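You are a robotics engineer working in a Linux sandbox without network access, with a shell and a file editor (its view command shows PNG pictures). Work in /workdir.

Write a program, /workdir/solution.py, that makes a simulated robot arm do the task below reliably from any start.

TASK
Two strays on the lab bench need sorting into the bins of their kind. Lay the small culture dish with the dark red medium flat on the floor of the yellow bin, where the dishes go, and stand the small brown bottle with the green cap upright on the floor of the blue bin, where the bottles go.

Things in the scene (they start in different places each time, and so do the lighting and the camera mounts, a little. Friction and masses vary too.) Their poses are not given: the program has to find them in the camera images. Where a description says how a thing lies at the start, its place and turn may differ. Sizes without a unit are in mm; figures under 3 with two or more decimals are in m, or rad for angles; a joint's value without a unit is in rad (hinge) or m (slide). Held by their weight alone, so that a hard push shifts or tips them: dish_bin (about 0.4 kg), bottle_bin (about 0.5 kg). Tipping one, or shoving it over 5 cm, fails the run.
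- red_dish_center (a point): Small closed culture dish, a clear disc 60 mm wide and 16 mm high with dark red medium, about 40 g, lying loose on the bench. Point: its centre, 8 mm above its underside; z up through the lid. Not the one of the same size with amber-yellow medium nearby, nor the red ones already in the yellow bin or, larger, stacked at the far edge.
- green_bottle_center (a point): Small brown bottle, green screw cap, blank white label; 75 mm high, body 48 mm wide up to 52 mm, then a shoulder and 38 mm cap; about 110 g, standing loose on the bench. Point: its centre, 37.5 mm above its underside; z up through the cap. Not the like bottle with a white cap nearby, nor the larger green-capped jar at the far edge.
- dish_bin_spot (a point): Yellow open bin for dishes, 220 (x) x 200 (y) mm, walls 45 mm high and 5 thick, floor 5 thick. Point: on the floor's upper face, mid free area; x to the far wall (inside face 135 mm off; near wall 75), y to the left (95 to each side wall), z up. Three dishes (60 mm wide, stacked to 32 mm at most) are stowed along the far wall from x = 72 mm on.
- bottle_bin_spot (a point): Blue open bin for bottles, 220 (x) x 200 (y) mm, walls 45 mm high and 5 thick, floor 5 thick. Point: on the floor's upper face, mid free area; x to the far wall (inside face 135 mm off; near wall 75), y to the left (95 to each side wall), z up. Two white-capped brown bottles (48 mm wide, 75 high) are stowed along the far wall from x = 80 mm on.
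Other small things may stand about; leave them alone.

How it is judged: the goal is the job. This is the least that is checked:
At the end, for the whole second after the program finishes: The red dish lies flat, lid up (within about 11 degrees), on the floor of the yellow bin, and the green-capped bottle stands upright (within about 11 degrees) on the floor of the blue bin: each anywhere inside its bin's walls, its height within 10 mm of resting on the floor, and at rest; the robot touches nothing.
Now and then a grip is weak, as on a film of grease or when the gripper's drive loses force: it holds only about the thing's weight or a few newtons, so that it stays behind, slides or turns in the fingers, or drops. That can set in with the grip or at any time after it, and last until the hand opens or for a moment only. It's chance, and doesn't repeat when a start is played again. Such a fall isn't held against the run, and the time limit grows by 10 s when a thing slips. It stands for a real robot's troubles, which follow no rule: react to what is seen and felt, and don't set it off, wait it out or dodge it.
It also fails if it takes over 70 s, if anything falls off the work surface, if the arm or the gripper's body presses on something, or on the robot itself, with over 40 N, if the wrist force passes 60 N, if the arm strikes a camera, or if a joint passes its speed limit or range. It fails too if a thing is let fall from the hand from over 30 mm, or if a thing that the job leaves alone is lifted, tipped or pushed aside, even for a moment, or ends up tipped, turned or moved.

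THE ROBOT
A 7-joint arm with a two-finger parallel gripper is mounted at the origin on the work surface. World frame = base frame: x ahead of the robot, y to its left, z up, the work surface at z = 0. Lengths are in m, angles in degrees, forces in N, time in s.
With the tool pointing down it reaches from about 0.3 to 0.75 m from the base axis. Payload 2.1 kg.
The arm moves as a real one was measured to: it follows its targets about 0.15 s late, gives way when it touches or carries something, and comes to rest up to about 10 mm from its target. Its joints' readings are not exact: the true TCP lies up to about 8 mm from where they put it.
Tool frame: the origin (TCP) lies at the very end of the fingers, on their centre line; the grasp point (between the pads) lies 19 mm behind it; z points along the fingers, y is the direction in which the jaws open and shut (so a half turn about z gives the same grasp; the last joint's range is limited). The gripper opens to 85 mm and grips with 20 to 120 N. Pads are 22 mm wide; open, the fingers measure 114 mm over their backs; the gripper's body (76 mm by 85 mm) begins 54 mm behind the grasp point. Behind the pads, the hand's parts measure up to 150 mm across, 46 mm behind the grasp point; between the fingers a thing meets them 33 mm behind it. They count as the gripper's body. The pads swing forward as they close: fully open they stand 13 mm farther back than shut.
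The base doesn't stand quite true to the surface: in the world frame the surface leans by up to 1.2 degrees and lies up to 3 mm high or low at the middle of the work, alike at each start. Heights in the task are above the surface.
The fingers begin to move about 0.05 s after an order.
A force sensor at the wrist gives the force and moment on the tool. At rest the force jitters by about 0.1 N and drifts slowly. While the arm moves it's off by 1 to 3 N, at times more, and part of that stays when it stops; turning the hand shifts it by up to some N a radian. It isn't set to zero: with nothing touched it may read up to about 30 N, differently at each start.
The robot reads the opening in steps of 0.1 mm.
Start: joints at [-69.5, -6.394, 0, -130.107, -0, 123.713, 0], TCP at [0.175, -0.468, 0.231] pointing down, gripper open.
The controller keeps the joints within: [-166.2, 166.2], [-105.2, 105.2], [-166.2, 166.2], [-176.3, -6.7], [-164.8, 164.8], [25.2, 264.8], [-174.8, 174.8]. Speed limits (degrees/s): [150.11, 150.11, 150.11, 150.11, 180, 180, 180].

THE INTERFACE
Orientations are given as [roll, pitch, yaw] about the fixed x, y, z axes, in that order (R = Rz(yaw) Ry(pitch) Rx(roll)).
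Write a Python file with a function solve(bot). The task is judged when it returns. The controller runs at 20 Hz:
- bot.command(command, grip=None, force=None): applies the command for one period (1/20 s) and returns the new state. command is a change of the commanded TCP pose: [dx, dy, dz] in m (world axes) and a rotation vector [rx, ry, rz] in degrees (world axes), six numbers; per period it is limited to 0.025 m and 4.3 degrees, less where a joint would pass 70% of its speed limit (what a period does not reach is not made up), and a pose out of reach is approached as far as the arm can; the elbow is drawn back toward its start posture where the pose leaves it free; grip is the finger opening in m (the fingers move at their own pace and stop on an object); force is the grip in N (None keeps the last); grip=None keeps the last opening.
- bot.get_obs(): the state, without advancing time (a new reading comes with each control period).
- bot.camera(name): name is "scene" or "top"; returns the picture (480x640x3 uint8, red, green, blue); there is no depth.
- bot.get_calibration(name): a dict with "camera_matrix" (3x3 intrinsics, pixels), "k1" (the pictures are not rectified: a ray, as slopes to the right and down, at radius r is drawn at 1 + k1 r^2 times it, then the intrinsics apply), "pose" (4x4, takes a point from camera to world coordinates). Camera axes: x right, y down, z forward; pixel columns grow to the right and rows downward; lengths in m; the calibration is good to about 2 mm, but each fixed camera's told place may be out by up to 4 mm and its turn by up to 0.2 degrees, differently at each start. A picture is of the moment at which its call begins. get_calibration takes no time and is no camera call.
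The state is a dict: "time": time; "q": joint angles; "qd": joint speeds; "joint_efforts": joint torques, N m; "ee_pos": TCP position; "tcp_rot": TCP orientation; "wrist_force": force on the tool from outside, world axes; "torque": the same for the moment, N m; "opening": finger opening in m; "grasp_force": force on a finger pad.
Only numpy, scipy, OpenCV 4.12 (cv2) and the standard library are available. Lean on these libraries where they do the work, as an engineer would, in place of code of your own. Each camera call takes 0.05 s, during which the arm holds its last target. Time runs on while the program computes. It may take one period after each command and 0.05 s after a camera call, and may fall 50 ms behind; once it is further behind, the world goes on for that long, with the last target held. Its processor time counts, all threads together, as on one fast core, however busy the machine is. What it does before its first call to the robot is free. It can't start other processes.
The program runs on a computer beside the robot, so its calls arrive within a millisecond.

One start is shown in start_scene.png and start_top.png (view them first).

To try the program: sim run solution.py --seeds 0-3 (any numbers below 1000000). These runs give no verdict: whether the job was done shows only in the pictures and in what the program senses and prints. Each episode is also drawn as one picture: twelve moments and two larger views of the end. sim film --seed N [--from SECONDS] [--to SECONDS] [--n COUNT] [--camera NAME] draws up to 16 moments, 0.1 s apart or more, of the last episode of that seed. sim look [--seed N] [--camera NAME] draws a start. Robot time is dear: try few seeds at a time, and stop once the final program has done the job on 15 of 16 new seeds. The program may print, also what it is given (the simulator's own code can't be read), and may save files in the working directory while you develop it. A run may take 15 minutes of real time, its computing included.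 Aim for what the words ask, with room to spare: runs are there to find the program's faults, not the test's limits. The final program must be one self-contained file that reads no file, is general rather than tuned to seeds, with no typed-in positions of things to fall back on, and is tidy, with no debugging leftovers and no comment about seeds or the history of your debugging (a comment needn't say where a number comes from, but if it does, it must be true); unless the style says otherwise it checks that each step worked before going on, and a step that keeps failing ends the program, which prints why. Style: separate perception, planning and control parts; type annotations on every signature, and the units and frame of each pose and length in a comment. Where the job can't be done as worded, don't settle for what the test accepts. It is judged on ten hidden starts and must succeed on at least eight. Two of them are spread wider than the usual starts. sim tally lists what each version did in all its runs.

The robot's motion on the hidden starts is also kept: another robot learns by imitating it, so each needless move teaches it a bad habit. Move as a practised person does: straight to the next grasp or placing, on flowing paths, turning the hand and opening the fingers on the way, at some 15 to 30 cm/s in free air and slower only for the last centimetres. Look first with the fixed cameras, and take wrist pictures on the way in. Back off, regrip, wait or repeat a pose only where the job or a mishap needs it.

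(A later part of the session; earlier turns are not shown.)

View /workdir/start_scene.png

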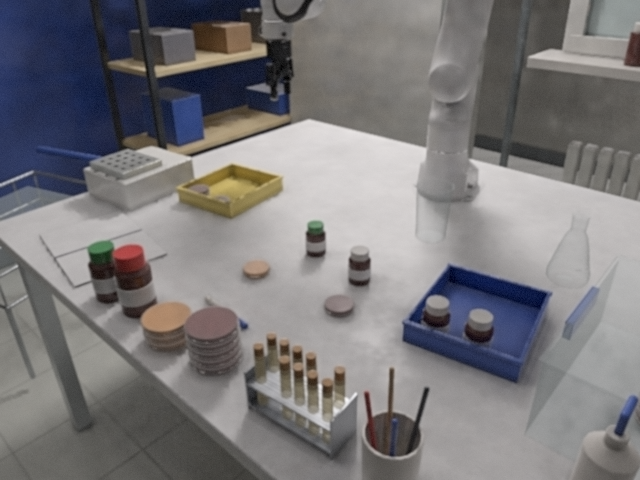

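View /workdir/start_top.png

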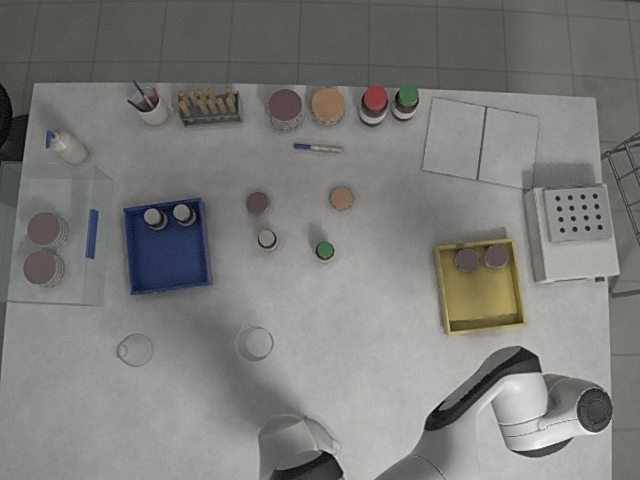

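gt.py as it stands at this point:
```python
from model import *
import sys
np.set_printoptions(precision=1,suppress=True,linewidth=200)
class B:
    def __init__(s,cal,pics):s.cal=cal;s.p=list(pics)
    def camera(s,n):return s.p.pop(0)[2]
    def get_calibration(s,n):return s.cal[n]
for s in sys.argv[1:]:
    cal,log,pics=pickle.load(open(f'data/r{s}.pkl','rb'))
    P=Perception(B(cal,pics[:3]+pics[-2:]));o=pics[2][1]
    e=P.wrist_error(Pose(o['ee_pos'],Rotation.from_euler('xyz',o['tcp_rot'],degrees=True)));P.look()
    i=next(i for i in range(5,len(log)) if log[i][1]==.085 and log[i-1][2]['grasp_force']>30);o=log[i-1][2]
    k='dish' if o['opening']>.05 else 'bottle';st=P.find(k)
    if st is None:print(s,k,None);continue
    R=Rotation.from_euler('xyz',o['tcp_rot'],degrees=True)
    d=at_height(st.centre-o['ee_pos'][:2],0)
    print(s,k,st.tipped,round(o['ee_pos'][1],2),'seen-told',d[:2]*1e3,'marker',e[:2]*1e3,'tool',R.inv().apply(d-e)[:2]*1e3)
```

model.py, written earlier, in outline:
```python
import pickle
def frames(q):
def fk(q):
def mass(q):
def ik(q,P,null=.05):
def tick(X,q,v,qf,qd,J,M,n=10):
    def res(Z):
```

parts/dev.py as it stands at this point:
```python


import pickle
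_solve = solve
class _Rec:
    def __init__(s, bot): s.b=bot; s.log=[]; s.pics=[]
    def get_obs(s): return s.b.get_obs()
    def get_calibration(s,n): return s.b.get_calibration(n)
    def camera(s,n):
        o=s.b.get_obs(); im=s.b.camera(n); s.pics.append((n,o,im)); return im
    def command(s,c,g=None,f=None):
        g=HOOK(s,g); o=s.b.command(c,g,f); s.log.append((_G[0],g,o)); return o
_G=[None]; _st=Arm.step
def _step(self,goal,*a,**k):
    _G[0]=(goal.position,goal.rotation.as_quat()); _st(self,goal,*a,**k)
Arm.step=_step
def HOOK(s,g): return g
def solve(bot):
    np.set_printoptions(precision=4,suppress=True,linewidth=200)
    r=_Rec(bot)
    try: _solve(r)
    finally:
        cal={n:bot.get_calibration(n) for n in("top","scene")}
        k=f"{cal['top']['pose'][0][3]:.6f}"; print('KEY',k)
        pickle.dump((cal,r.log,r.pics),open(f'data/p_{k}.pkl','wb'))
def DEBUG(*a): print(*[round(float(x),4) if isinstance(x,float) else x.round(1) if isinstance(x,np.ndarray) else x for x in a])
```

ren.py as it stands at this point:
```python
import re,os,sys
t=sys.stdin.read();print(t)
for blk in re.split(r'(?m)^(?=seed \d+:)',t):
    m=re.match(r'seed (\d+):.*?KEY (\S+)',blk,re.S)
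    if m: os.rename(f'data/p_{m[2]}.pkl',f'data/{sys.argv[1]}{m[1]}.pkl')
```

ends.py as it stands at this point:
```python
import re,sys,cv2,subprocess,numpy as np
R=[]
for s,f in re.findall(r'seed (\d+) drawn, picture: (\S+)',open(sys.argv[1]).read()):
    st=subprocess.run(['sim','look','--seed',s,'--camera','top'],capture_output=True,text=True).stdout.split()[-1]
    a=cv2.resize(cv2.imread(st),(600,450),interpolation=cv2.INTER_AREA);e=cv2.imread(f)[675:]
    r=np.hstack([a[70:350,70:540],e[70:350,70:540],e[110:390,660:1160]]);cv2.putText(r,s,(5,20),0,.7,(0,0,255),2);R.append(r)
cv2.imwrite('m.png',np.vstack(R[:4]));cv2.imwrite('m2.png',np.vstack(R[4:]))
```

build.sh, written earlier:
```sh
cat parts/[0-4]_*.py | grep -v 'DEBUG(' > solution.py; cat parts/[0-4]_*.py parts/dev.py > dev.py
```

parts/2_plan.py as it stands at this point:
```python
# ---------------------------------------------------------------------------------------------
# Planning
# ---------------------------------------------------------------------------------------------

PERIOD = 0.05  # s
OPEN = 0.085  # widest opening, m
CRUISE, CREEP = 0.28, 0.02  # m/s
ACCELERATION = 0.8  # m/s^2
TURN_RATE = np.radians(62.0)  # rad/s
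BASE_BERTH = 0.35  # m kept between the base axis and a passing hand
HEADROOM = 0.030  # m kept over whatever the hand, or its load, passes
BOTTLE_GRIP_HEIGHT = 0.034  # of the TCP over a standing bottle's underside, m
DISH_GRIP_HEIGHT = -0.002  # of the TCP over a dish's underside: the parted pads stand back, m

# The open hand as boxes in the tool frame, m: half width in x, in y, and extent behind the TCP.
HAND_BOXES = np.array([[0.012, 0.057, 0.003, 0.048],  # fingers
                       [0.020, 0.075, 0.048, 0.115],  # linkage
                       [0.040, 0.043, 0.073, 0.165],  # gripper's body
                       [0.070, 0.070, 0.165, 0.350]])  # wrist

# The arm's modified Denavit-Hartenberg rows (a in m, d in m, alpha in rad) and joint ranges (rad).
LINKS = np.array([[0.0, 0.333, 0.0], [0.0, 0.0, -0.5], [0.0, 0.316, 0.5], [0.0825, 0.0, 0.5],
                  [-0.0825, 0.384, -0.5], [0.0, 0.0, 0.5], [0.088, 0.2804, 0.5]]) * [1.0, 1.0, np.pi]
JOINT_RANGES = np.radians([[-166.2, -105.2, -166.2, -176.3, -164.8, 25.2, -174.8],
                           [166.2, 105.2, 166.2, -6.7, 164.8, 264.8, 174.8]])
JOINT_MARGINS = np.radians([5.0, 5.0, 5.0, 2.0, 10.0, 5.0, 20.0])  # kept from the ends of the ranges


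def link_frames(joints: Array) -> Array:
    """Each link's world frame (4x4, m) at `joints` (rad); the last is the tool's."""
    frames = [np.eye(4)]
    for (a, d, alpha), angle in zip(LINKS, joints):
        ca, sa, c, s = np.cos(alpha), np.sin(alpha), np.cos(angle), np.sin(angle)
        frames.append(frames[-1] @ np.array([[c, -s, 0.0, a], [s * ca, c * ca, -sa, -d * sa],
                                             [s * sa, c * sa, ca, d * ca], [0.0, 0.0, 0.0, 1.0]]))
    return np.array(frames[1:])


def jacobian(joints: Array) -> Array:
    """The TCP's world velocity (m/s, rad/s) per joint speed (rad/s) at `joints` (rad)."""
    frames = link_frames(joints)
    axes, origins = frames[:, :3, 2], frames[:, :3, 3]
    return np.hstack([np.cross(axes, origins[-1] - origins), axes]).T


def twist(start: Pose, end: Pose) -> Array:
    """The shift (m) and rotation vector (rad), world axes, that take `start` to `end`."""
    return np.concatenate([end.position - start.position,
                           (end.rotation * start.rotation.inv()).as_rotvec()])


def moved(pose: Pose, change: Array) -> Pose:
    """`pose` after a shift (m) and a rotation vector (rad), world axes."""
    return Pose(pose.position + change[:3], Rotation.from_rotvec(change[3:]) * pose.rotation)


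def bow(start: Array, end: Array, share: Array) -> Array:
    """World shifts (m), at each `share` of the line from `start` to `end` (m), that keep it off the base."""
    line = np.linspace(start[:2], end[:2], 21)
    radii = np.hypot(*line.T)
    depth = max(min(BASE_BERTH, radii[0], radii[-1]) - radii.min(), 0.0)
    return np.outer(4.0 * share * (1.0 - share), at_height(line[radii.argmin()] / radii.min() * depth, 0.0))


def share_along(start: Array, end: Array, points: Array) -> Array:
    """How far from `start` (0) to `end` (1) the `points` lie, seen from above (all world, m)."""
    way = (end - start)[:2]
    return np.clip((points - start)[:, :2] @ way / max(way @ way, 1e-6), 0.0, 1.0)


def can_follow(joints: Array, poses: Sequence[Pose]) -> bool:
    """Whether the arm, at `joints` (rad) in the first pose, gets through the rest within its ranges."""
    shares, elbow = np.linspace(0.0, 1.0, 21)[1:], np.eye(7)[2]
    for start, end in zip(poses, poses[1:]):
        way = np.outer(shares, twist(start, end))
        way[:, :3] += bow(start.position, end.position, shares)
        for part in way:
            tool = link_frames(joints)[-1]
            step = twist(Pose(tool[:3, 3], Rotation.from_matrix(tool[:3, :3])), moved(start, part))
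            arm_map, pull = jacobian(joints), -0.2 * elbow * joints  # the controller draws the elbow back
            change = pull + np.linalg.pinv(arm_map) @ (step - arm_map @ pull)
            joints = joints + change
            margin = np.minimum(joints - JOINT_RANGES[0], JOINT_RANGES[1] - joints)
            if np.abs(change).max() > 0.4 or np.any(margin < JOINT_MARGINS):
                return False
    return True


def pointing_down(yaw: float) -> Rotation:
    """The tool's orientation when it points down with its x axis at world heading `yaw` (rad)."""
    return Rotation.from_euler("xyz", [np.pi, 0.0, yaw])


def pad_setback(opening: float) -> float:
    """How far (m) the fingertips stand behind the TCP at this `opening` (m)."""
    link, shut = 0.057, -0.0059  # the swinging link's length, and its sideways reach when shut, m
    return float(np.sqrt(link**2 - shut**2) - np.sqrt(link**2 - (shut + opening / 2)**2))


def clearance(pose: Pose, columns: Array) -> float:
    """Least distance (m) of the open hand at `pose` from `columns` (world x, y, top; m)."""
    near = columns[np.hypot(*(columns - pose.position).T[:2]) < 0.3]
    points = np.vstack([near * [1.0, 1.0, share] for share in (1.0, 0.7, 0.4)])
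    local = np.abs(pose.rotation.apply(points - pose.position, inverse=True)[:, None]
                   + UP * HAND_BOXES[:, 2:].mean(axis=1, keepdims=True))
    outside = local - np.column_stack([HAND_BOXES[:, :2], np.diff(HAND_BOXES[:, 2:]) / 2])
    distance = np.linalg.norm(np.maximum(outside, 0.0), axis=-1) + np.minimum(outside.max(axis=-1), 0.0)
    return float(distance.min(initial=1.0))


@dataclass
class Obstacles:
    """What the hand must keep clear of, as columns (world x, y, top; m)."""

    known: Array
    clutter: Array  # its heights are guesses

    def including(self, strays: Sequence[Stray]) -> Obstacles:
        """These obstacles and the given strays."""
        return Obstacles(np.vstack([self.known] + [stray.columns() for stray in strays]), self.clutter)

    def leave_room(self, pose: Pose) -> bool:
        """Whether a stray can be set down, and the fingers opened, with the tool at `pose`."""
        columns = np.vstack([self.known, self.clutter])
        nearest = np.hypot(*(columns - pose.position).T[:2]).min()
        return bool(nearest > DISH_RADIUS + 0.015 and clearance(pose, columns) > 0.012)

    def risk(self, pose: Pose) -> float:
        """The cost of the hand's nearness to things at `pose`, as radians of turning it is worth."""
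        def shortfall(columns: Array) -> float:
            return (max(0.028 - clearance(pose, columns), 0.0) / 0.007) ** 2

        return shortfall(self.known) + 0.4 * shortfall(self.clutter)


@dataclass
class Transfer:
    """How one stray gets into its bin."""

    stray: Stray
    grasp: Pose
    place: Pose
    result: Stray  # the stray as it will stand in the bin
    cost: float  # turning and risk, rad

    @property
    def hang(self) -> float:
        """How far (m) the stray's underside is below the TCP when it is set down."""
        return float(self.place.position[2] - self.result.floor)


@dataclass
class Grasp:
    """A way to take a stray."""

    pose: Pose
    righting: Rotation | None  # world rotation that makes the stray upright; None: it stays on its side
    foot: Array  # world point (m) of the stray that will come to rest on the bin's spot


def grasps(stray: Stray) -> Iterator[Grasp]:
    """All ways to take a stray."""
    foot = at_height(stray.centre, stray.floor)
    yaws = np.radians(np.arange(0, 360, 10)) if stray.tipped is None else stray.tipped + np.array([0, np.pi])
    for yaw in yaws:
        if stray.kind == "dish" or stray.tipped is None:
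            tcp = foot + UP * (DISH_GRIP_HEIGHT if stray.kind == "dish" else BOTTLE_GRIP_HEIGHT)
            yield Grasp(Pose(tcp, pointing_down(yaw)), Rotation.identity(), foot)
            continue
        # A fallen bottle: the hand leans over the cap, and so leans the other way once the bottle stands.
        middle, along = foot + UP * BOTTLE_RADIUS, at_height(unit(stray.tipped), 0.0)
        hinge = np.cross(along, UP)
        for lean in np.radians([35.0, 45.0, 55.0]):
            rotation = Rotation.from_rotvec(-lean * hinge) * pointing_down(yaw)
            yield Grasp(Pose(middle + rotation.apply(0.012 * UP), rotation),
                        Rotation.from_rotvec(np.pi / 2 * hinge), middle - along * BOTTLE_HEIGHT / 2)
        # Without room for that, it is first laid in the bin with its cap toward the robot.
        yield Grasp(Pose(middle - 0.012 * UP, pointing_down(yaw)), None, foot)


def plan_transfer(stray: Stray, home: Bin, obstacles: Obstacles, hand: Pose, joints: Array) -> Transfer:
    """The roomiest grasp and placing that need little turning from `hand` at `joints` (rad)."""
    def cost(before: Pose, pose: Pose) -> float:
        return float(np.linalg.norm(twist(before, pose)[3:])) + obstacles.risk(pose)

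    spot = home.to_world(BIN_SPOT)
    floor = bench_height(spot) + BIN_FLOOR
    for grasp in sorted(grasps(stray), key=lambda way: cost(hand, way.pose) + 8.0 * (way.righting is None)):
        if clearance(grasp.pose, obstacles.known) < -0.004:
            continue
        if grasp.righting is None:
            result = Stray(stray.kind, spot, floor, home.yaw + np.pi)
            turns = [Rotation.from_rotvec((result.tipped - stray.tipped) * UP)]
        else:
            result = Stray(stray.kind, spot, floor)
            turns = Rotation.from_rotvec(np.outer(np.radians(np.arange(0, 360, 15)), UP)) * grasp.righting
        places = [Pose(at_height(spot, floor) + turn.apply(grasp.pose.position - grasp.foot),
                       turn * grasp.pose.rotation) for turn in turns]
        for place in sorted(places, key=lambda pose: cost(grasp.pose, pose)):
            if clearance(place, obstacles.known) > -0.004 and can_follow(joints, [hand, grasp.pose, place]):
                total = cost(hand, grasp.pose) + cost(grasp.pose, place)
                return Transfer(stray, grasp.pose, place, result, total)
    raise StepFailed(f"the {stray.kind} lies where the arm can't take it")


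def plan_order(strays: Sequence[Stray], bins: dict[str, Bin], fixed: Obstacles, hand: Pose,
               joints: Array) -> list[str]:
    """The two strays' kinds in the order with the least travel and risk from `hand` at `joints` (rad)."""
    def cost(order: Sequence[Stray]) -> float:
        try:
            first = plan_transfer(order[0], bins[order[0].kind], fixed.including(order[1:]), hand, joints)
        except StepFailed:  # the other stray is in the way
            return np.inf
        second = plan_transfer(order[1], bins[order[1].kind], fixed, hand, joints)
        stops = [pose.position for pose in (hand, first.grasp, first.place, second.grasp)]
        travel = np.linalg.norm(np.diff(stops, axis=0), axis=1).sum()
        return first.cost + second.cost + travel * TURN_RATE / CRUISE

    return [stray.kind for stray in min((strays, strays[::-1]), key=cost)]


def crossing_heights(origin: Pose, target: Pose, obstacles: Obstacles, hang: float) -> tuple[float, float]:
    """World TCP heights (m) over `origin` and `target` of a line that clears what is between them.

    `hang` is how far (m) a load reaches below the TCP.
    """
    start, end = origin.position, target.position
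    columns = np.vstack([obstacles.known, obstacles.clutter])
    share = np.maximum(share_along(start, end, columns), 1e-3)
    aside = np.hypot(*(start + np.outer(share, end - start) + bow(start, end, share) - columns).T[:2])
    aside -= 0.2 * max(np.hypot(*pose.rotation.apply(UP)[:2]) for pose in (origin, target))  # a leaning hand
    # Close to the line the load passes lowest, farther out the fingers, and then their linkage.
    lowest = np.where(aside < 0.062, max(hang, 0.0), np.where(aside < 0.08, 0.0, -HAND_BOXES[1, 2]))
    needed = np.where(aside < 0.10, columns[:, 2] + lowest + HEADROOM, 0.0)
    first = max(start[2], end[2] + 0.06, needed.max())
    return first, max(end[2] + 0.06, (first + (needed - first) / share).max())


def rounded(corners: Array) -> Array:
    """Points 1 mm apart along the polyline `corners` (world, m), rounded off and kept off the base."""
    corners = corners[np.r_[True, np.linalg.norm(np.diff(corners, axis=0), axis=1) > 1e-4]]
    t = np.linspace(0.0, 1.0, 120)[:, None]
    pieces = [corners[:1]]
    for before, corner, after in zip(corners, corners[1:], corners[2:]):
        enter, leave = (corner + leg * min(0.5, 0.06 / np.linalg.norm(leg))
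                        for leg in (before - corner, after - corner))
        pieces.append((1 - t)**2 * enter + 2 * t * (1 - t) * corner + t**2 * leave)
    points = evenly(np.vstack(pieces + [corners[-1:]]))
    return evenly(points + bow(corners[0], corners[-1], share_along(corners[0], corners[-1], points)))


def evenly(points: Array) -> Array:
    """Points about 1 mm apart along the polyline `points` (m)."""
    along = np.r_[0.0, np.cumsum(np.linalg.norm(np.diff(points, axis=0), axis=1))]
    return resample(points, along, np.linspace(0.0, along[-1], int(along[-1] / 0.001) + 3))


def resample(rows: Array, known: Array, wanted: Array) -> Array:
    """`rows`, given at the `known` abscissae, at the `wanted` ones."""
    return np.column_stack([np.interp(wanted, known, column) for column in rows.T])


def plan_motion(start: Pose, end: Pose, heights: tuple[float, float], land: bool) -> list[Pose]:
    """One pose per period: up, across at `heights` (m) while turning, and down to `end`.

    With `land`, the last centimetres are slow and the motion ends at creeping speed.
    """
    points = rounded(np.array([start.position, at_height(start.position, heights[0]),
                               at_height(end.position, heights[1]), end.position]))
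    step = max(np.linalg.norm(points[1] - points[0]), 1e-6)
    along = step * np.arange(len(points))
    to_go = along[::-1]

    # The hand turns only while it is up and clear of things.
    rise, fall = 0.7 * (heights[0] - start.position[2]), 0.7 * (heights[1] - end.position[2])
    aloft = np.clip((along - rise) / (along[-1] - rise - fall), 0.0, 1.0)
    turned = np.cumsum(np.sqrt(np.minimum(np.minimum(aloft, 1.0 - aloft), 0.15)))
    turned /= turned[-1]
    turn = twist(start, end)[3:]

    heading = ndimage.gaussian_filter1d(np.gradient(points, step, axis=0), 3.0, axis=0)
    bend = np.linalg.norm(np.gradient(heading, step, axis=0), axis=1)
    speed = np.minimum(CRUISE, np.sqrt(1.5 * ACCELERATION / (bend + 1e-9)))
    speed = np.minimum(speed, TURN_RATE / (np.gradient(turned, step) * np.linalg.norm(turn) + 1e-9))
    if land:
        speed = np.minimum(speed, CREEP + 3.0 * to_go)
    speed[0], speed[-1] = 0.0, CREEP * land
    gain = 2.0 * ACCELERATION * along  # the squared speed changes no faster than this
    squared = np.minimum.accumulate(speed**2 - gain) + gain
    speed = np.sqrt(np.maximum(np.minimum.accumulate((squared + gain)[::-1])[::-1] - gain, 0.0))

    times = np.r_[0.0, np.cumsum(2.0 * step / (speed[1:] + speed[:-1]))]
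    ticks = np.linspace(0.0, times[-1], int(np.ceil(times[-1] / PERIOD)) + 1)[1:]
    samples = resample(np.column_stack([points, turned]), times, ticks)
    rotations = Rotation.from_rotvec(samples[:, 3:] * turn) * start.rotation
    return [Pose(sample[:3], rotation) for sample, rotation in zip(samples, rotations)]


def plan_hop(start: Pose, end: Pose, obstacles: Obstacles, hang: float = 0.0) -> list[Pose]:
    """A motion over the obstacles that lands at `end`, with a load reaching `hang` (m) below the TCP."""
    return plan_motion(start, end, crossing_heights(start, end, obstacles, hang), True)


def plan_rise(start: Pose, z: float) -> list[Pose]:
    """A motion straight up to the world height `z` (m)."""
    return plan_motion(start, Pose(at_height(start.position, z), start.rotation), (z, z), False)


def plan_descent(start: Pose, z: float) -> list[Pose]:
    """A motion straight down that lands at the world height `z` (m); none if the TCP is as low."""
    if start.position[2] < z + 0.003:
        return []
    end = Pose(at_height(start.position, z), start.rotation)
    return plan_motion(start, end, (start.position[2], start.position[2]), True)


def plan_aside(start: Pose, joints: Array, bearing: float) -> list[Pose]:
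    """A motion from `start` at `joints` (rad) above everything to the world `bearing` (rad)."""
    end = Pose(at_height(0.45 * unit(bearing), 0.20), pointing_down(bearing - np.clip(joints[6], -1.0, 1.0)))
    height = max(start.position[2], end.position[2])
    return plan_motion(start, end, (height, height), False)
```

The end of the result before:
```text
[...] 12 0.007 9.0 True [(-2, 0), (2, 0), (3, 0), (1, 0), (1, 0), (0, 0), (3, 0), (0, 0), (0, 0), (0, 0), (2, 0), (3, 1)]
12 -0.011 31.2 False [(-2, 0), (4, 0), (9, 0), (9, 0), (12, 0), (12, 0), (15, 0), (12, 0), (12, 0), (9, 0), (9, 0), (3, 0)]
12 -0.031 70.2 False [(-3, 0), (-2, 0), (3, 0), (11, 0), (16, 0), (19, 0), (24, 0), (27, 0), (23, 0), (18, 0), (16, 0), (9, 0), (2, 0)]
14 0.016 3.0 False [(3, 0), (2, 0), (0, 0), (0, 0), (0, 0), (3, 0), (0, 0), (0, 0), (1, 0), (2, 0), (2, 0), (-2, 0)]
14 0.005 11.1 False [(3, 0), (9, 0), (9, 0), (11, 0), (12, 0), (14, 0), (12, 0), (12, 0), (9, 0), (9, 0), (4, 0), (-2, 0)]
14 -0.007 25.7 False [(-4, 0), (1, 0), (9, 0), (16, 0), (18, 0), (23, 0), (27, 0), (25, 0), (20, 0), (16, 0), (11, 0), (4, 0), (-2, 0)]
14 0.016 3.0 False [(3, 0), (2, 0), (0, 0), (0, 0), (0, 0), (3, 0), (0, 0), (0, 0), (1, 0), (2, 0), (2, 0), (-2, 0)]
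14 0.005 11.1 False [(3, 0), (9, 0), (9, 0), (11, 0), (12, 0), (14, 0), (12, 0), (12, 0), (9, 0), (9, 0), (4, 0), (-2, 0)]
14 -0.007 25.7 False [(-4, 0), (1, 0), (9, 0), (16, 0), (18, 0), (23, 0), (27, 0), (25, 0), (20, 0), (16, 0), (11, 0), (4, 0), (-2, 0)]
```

```bash
cd /workdir; python3 gt.py 1002
cat > tly.py <<'E'
from model import *
np.set_printoptions(precision=0,suppress=True,linewidth=200)
class B:
    def __init__(s,d):s.d=d
    def camera(s,n):return s.d[n][0]
    def get_calibration(s,n):return s.d['cal'][n]
for s in range(24):
    P=Perception(B(pickle.load(open(f'data/s{s}.pkl','rb'))));O=Obstacles(*P.obstacles([P.find(k) for k in P.bins]));h=P.bins['bottle'];spot=h.to_world(BIN_SPOT)
    b=np.arctan2(spot[1],spot[0])-np.pi/4;b=b if b>-1.02 else -1.22;q=Q0.copy();q[0]=b;H=Pose(at_height(.45*unit(b),.2),pointing_down(b));q=ik(q,H)
    try:p=plan_transfer(Stray('bottle',spot,P.floor_at(spot),h.yaw+np.pi),h,O,H,q)
    except StepFailed:print(s,'none');continue
    print(s,spot*1e3,[(x.rotation.as_euler('xyz',degrees=True).round(),round(clearance(x,O.known),3)) for x in(p.grasp,p.place)],[round(O.risk(g.pose),1) for g in grasps(p.stray)][:4])
E
python3 tly.py
```

```text
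1002 dish None -0.34 seen-told [ 1.9 -3.8] marker [-1.5 -7.3] tool [ 1.6 -4.6]
0 [ 516. -303.] [(array([-180.,  -35.,    7.]), 0.017), (array([180.,  55., 112.]), 0.003)] [2.7, 10.5, 25.2, 0.0]
1 [448. 401.] [(array([-180.,  -35.,   -3.]), 0.017), (array([ 180.,   55., -108.]), 0.003)] [3.7, 28.5, 83.3, 0.0]
2 [ 507. -376.] [(array([-180.,  -35.,  -13.]), 0.017), (array([180.,  55.,  92.]), 0.003)] [2.7, 10.5, 25.1, 0.0]
3 [536. 299.] [(array([-180.,  -35.,  -10.]), 0.017), (array([ 180.,   55., -115.]), 0.003)] [2.7, 21.2, 59.3, 0.0]
4 [ 431. -214.] [(array([-180.,  -35.,  -10.]), 0.017), (array([ 180.,   55., -115.]), 0.003)] [2.7, 10.5, 25.2, 0.0]
5 [520. 283.] [(array([-180.,  -35.,  -13.]), 0.017), (array([ 180.,   55., -118.]), 0.0)] [4.6, 28.4, 72.2, 0.0]
6 [ 469. -251.] [(array([-180.,  -35.,   -5.]), 0.017), (array([ 180.,   55., -110.]), 0.003)] [2.7, 10.5, 25.2, 0.0]
7 [560. 242.] [(array([-180.,    0.,    9.]), 0.032), (array([-180.,    0.,    9.]), 0.032)] [2.7, 14.0, 50.8, 0.0]
8 [ 466. -345.] [(array([-180.,  -35.,   -4.]), 0.017), (array([-180.,   55.,  101.]), 0.003)] [2.7, 10.5, 25.2, 0.0]
9 [599. 244.] [(array([-180.,  -35.,   12.]), 0.017), (array([180.,  55., -93.]), 0.003)] [2.7, 10.5, 38.2, 0.0]
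10 [ 434. -259.] [(array([180., -35.,  10.]), 0.017), (array([-180.,   55.,  -95.]), 0.003)] [2.7, 10.5, 25.3, 0.0]
11 [ 480. -345.] [(array([-180.,  -35.,  -11.]), 0.017), (array([180.,  55.,  94.]), 0.003)] [2.7, 10.5, 25.2, 0.0]
12 [524. 367.] [(array([-180.,  -35.,  -11.]), 0.017), (array([ 180.,   55., -116.]), 0.003)] [2.7, 12.6, 37.0, 0.0]
13 [567. 347.] [(array([-180.,  -35.,  -15.]), 0.017), (array([ 180.,   55., -120.]), 0.003)] [2.7, 10.7, 25.9, 0.0]
14 [557. 365.] [(array([180., -35.,   6.]), 0.017), (array([-180.,   55., -174.]), 0.004)] [2.7, 10.5, 25.2, 0.0]
15 [ 513. -381.] [(array([-180.,  -35.,   -5.]), 0.017), (array([180.,  55., 100.]), 0.003)] [2.7, 10.5, 25.2, 0.0]
16 [536. 278.] [(array([-180.,  -35.,   10.]), 0.017), (array([180.,  55., -95.]), 0.003)] [2.7, 21.2, 68.5, 0.0]
17 [ 463. -446.] [(array([-180.,  -35.,    3.]), 0.017), (array([180.,  55., 108.]), 0.003)] [2.7, 10.5, 25.2, 0.0]
18 [546. 391.] [(array([-180.,  -35.,    2.]), 0.017), (array([ 180.,   55., -103.]), 0.003)] [2.7, 12.7, 36.6, 0.0]
19 [541. 339.] [(array([-180.,  -35.,    1.]), 0.017), (array([ 180.,   55., -104.]), 0.003)] [2.7, 16.7, 62.1, 0.0]
20 [551. 221.] [(array([-180.,  -35.,   14.]), 0.016), (array([180.,  55., 119.]), 0.003)] [2.7, 14.6, 39.5, 0.0]
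21 [ 436. -189.] [(array([180.,  35., 169.]), 0.017), (array([180., -55., -86.]), -0.002)] [2.7, 10.5, 25.2, 0.0]
22 [524. 356.] [(array([-180.,  -35.,   10.]), 0.017), (array([180.,  55., -95.]), 0.003)] [2.7, 20.1, 66.5, 0.0]
23 [ 443. -331.] [(array([-180.,  -35.,   -9.]), 0.017), (array([180.,  55.,  96.]), 0.003)] [2.7, 10.5, 25.2, 0.0]
```

```bash
cd /workdir; python3 - <<'E'
s=open('parts/2_plan.py').read()
a="            turns = [Rotation.from_rotvec((result.tipped - stray.tipped) * UP)]\n"
assert a in s
s=s.replace(a,a+"""            if turns[0].magnitude() < 0.2 and np.hypot(*(stray.centre - spot)) < 0.01:
                continue  # it lies so already
""")
open('parts/2_plan.py','w').write(s)
E
sh build.sh; python3 tly.py | sed -n 8p; for i in 1 2; do sim run dev.py --seeds 1002 | python3 ren.py q$i | grep 'ran\|dish\|SLIP\|TOUCH\|Both' | cut -c1-120; done
```

```text
7 none
seed 1002: ran (15.46 s, 0.26 s of it while the program computed)
    PLAN 0.2333 Stray(kind='dish', centre=array([ 0.691 , -0.1078]), floor=0.0032145041875078833, tipped=None) [-180.   
    TOUCH 0.6934 -0.1025 0.0026 0.064
    GRIP dish miss [ 4.1 -1.9 -2.2] 0.0585 43.1617
    Both strays are in their bins.
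seed 1002: ran (15.46 s, 0.26 s of it while the program computed)
    PLAN 0.2333 Stray(kind='dish', centre=array([ 0.691 , -0.1078]), floor=0.0032145041875078833, tipped=None) [-180.   
    TOUCH 0.6934 -0.1025 0.0026 0.064
    GRIP dish miss [ 4.1 -1.9 -2.2] 0.0585 43.1617
    Both strays are in their bins.
```

```bash
cd /workdir; python3 -m pyflakes solution.py; grep -ci 'debug\|seed' solution.py; md5sum solution.py; sim run solution.py --seeds 3000-3007 | tee f1.log | grep -v 'printed\|drawn'; python3 ends.py f1.log; mv m.png a1.png; mv m2.png a2.png; sim run solution.py --seeds 3008-3015 | tee f2.log | grep -v 'printed\|drawn'; python3 ends.py f2.log
```

View /workdir/a1.png

View /workdir/a2.png

View /workdir/m.png

View /workdir/m2.png

```text
0
c0e36ea68919cf8dff596117a7d14552  solution.py
seed 3000: ran (14.46 s, 0.26 s of it while the program computed)
  peaks (forces smoothed over 0.04 s; joint_speed as a share of its limit): {'wrist_N': 28.23, 'joint_speed': 0.53}
    Both strays are in their bins.
seed 3001: ran (15.62 s, 0.27 s of it while the program computed)
  peaks (forces smoothed over 0.04 s; joint_speed as a share of its limit): {'wrist_N': 13.74, 'joint_speed': 0.42}
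    Both strays are in their bins.
seed 3002: ran (15.16 s, 0.26 s of it while the program computed)
  peaks (forces smoothed over 0.04 s; joint_speed as a share of its limit): {'wrist_N': 18.74, 'joint_speed': 0.3}
    Both strays are in their bins.
seed 3003: ran (15.82 s, 0.28 s of it while the program computed)
  peaks (forces smoothed over 0.04 s; joint_speed as a share of its limit): {'wrist_N': 27.02, 'joint_speed': 0.42}
    Both strays are in their bins.
seed 3004: ran (14.31 s, 0.26 s of it while the program computed)
  peaks (forces smoothed over 0.04 s; joint_speed as a share of its limit): {'wrist_N': 17.62, 'joint_speed': 0.5}
    Both strays are in their bins.
seed 3005: ran (17.56 s, 0.26 s of it while the program computed)
  peaks (forces smoothed over 0.04 s; joint_speed as a share of its limit): {'wrist_N': 20.42, 'joint_speed': 0.46}
    Both strays are in their bins.
seed 3006: ran (16.06 s, 0.26 s of it while the program computed)
  peaks (forces smoothed over 0.04 s; joint_speed as a share of its limit): {'wrist_N': 19.94, 'joint_speed': 0.31}
    Both strays are in their bins.
seed 3007: ran (14.47 s, 0.27 s of it while the program computed)
  peaks (forces smoothed over 0.04 s; joint_speed as a share of its limit): {'wrist_N': 24.31, 'joint_speed': 0.46}
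    Both strays are in their bins.
8 run
seed 3008: ran (15.71 s, 0.26 s of it while the program computed)
  peaks (forces smoothed over 0.04 s; joint_speed as a share of its limit): {'wrist_N': 26.74, 'joint_speed': 0.31}
    Both strays are in their bins.
seed 3009: ran (15.52 s, 0.27 s of it while the program computed)
  peaks (forces smoothed over 0.04 s; joint_speed as a share of its limit): {'wrist_N': 12.9, 'joint_speed': 0.49}
    Both strays are in their bins.
seed 3010: ran (15.27 s, 0.28 s of it while the program computed)
  peaks (forces smoothed over 0.04 s; joint_speed as a share of its limit): {'wrist_N': 10.48, 'joint_speed': 0.39}
    Both strays are in their bins.
seed 3011: ran (15.12 s, 0.28 s of it while the program computed)
  peaks (forces smoothed over 0.04 s; joint_speed as a share of its limit): {'wrist_N': 26.74, 'joint_speed': 0.44}
    Both strays are in their bins.
seed 3012: ran (19.12 s, 0.28 s of it while the program computed)
  peaks (forces smoothed over 0.04 s; joint_speed as a share of its limit): {'wrist_N': 12.31, 'joint_speed': 0.4}
    The bottle: it began to slip and was set down.
    Both strays are in their bins.
seed 3013: ran (16.97 s, 0.28 s of it while the program computed)
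  peaks (forces smoothed over 0.04 s; joint_speed as a share of its limit): {'wrist_N': 19.42, 'joint_speed': 0.4}
    Both strays are in their bins.
seed 3014: ran (15.57 s, 0.27 s of it while the program computed)
  peaks (forces smoothed over 0.04 s; joint_speed as a share of its limit): {'wrist_N': 13.44, 'joint_speed': 0.25}
    Both strays are in their bins.
seed 3015: ran (14.34 s, 0.24 s of it while the program computed)
  peaks (forces smoothed over 0.04 s; joint_speed as a share of its limit): {'wrist_N': 23.57, 'joint_speed': 0.51}
    Both strays are in their bins.
8 run
```

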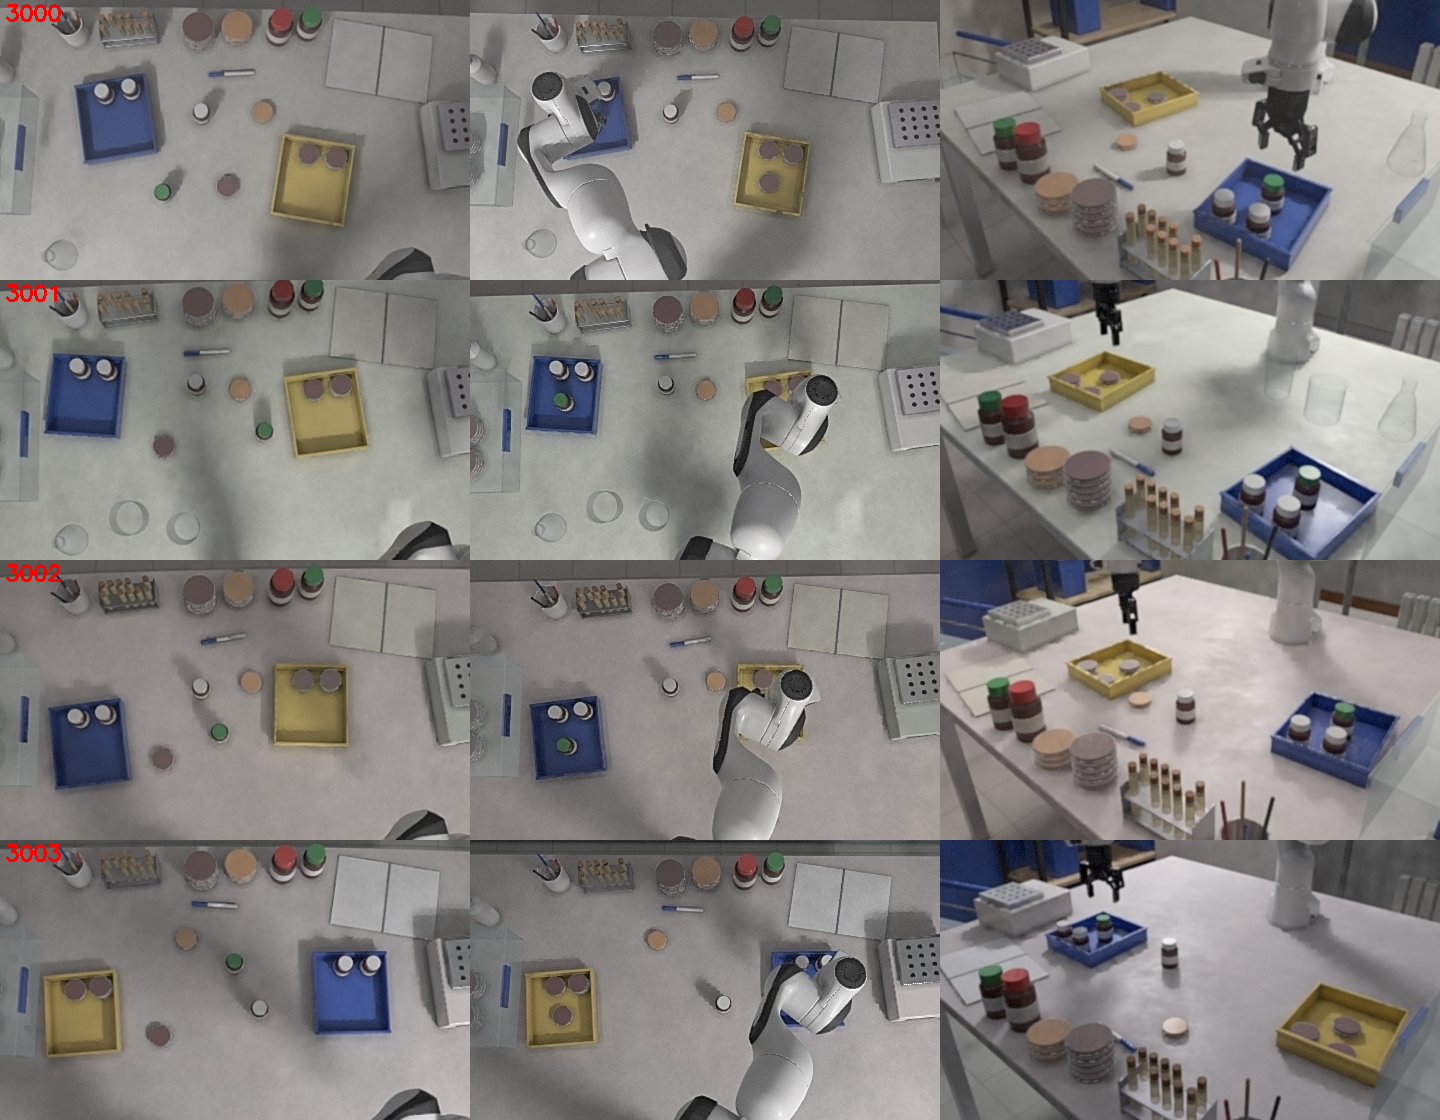

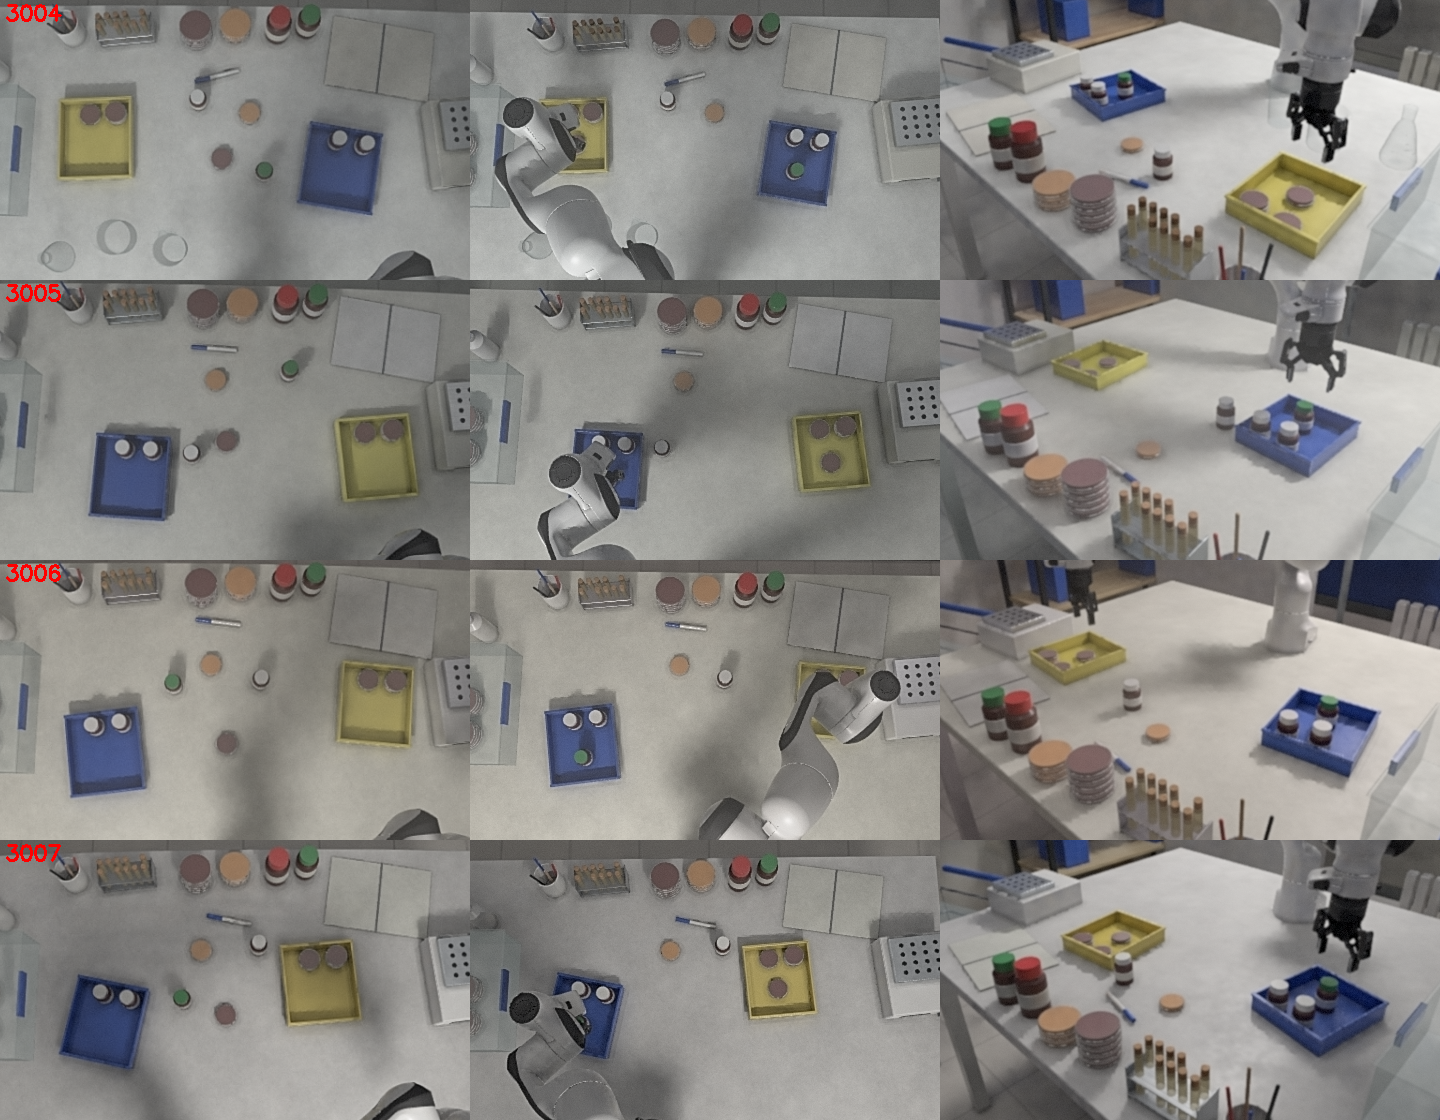

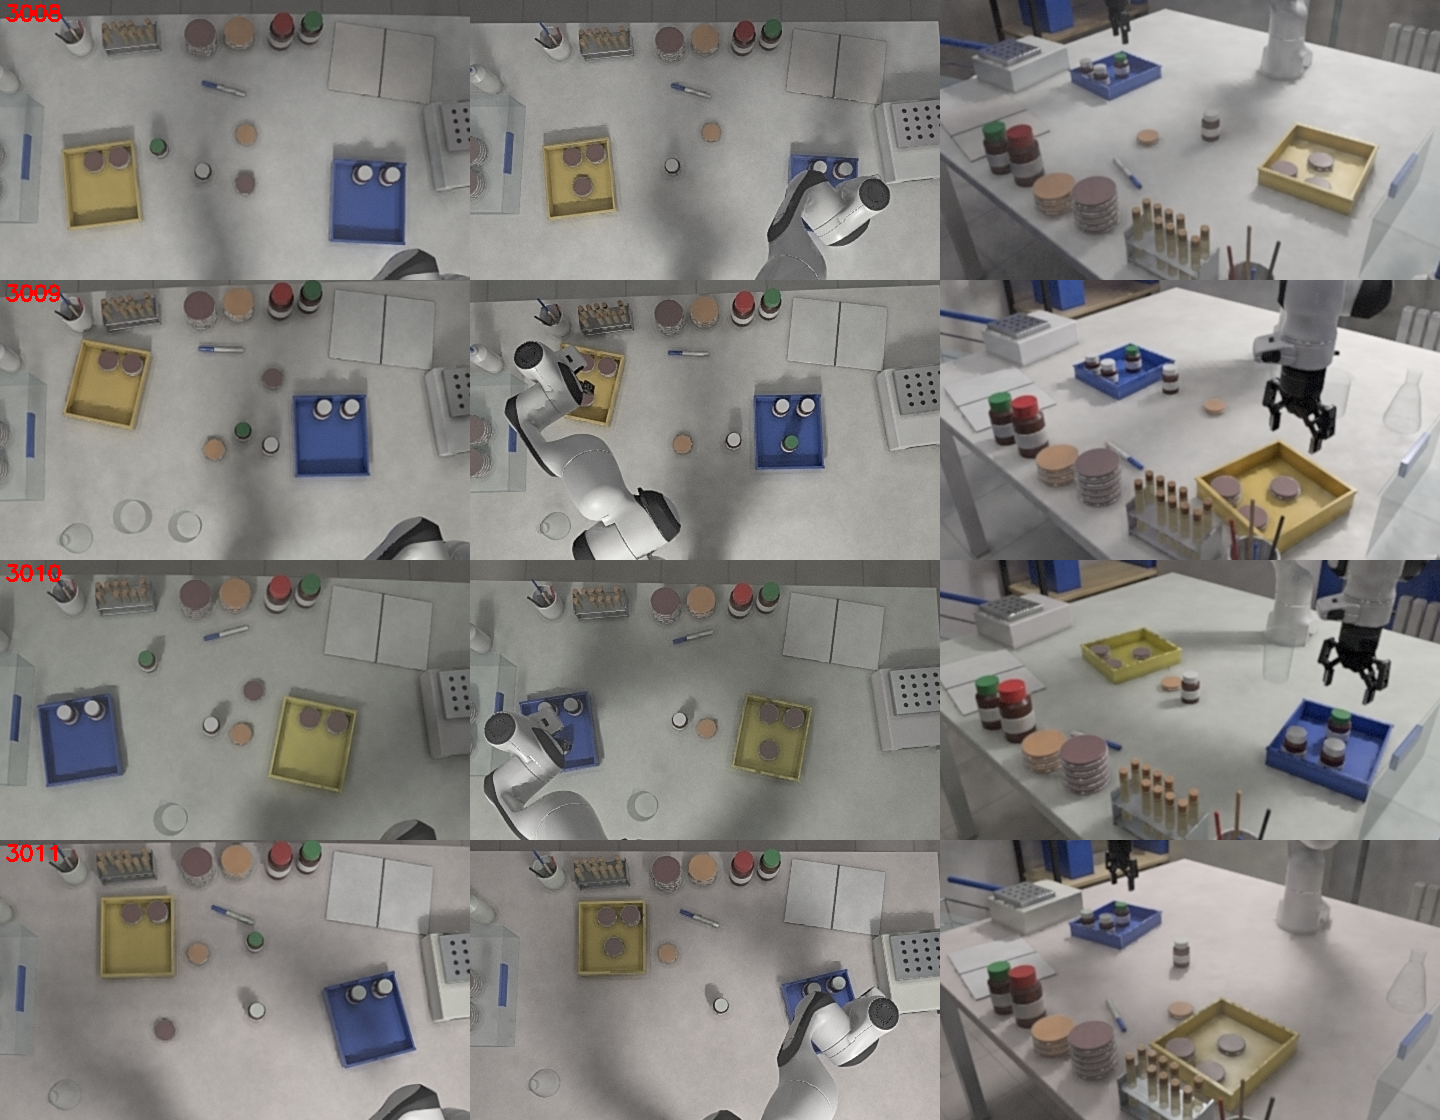

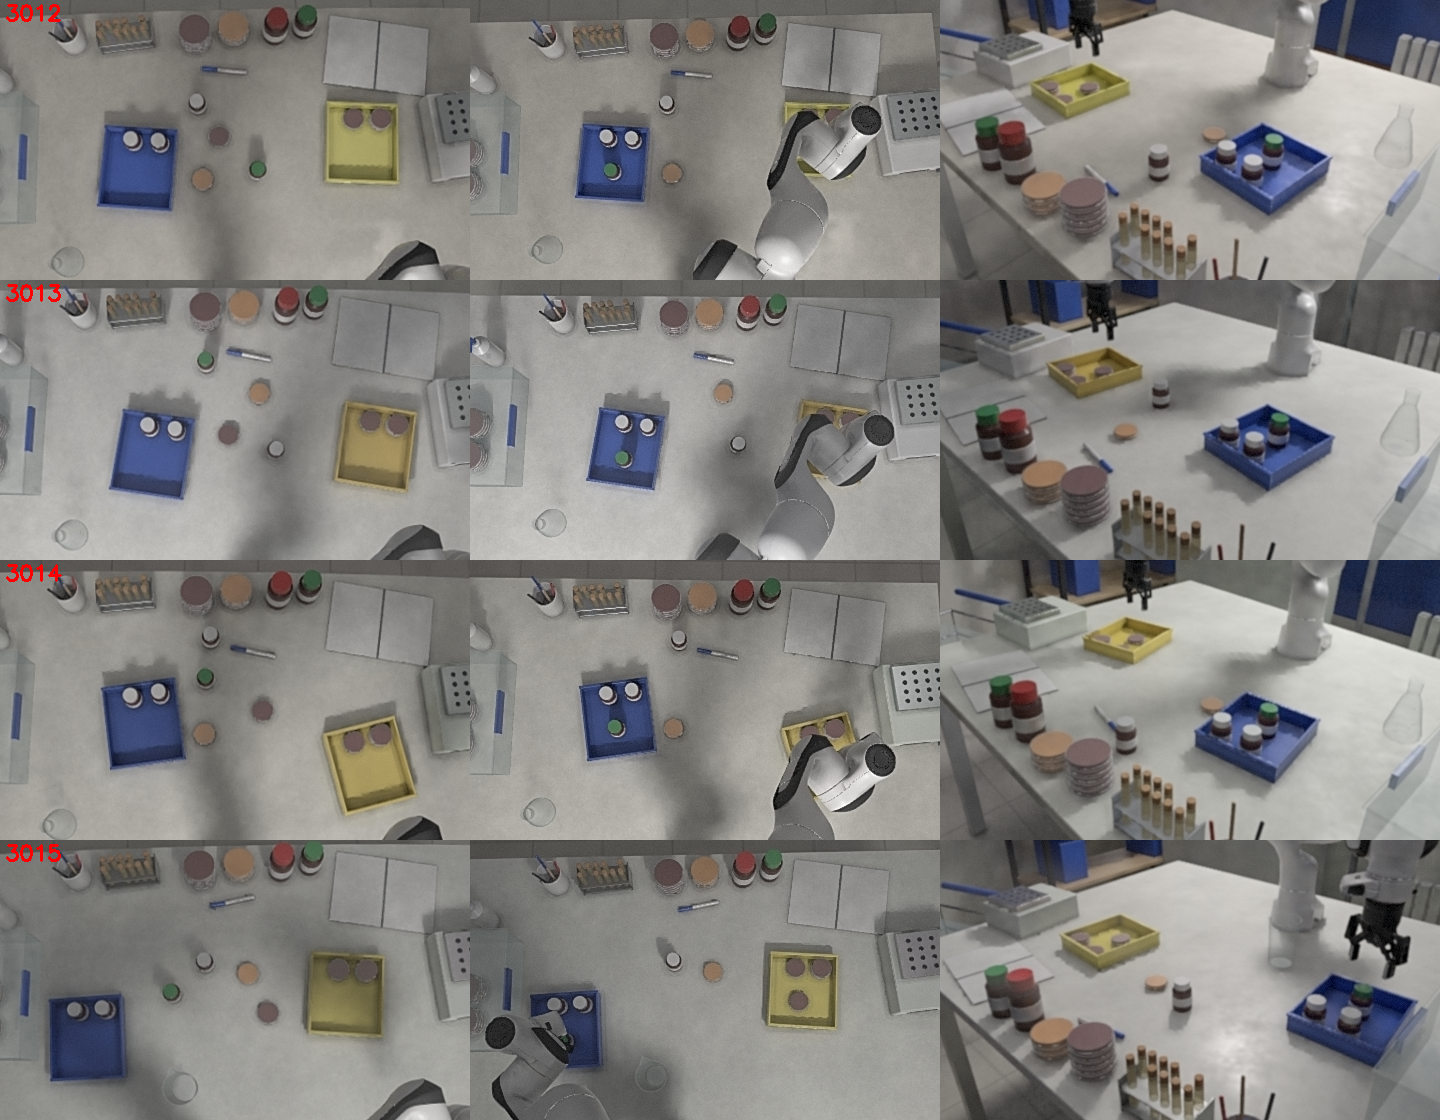

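```bash
cd /workdir; sim tally | cut -c1-220; md5sum solution.py
```

```text
versions 1-3: 29 runs
version 4, dev.py: 3 runs, on seeds 0,7,16; peak wrist force 38 N, highest fall 0 mm, largest shift of a thing to be left alone 0 mm
version 5, dev.py: 4 runs, on seeds 1-2,7,10; peak wrist force 0 N, highest fall 0 mm, largest shift of a thing to be left alone 0 mm
version 6, dev.py: 4 runs, on seeds 1-2,7,10; peak wrist force 28 N, highest fall 0 mm, largest shift of a thing to be left alone 0 mm
version 7, dev.py: 6 runs, on seeds 3-6,8-9; peak wrist force 25 N, highest fall 0 mm, largest shift of a thing to be left alone 0 mm
version 8, inj.py: 4 runs, on seeds 11-14; peak wrist force 34 N, highest fall 80 mm, largest shift of a thing to be left alone 0 mm
version 9, inj.py: 4 runs, on seeds 13-15,17; peak wrist force 29 N, highest fall 70 mm, largest shift of a thing to be left alone 0 mm
version 10, inj.py: 3 runs, on seeds 18-19,22; peak wrist force 19 N, highest fall 0 mm, largest shift of a thing to be left alone 0 mm
version 11, solution.py: 8 runs, on seeds 1000-1007; peak wrist force 21 N, highest fall 0 mm, largest shift of a thing to be left alone 0 mm
version 12, solution.py: 10 runs, on seeds 1002,1004,2000-2007; peak wrist force 25 N, highest fall 0 mm, largest shift of a thing to be left alone 0 mm
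version 13, dev.py: 1 runs, on seeds 1002; peak wrist force 7 N, highest fall 0 mm, largest shift of a thing to be left alone 0 mm
version 14, dev.py: 2 runs, on seeds 1002; peak wrist force 9 N, highest fall 0 mm, largest shift of a thing to be left alone 0 mm
version 15, solution.py as it stands: 16 runs, on seeds 3000-3015; peak wrist force 28 N, highest fall 0 mm, largest shift of a thing to be left alone 0 mm
c0e36ea68919cf8dff596117a7d14552  solution.py
```

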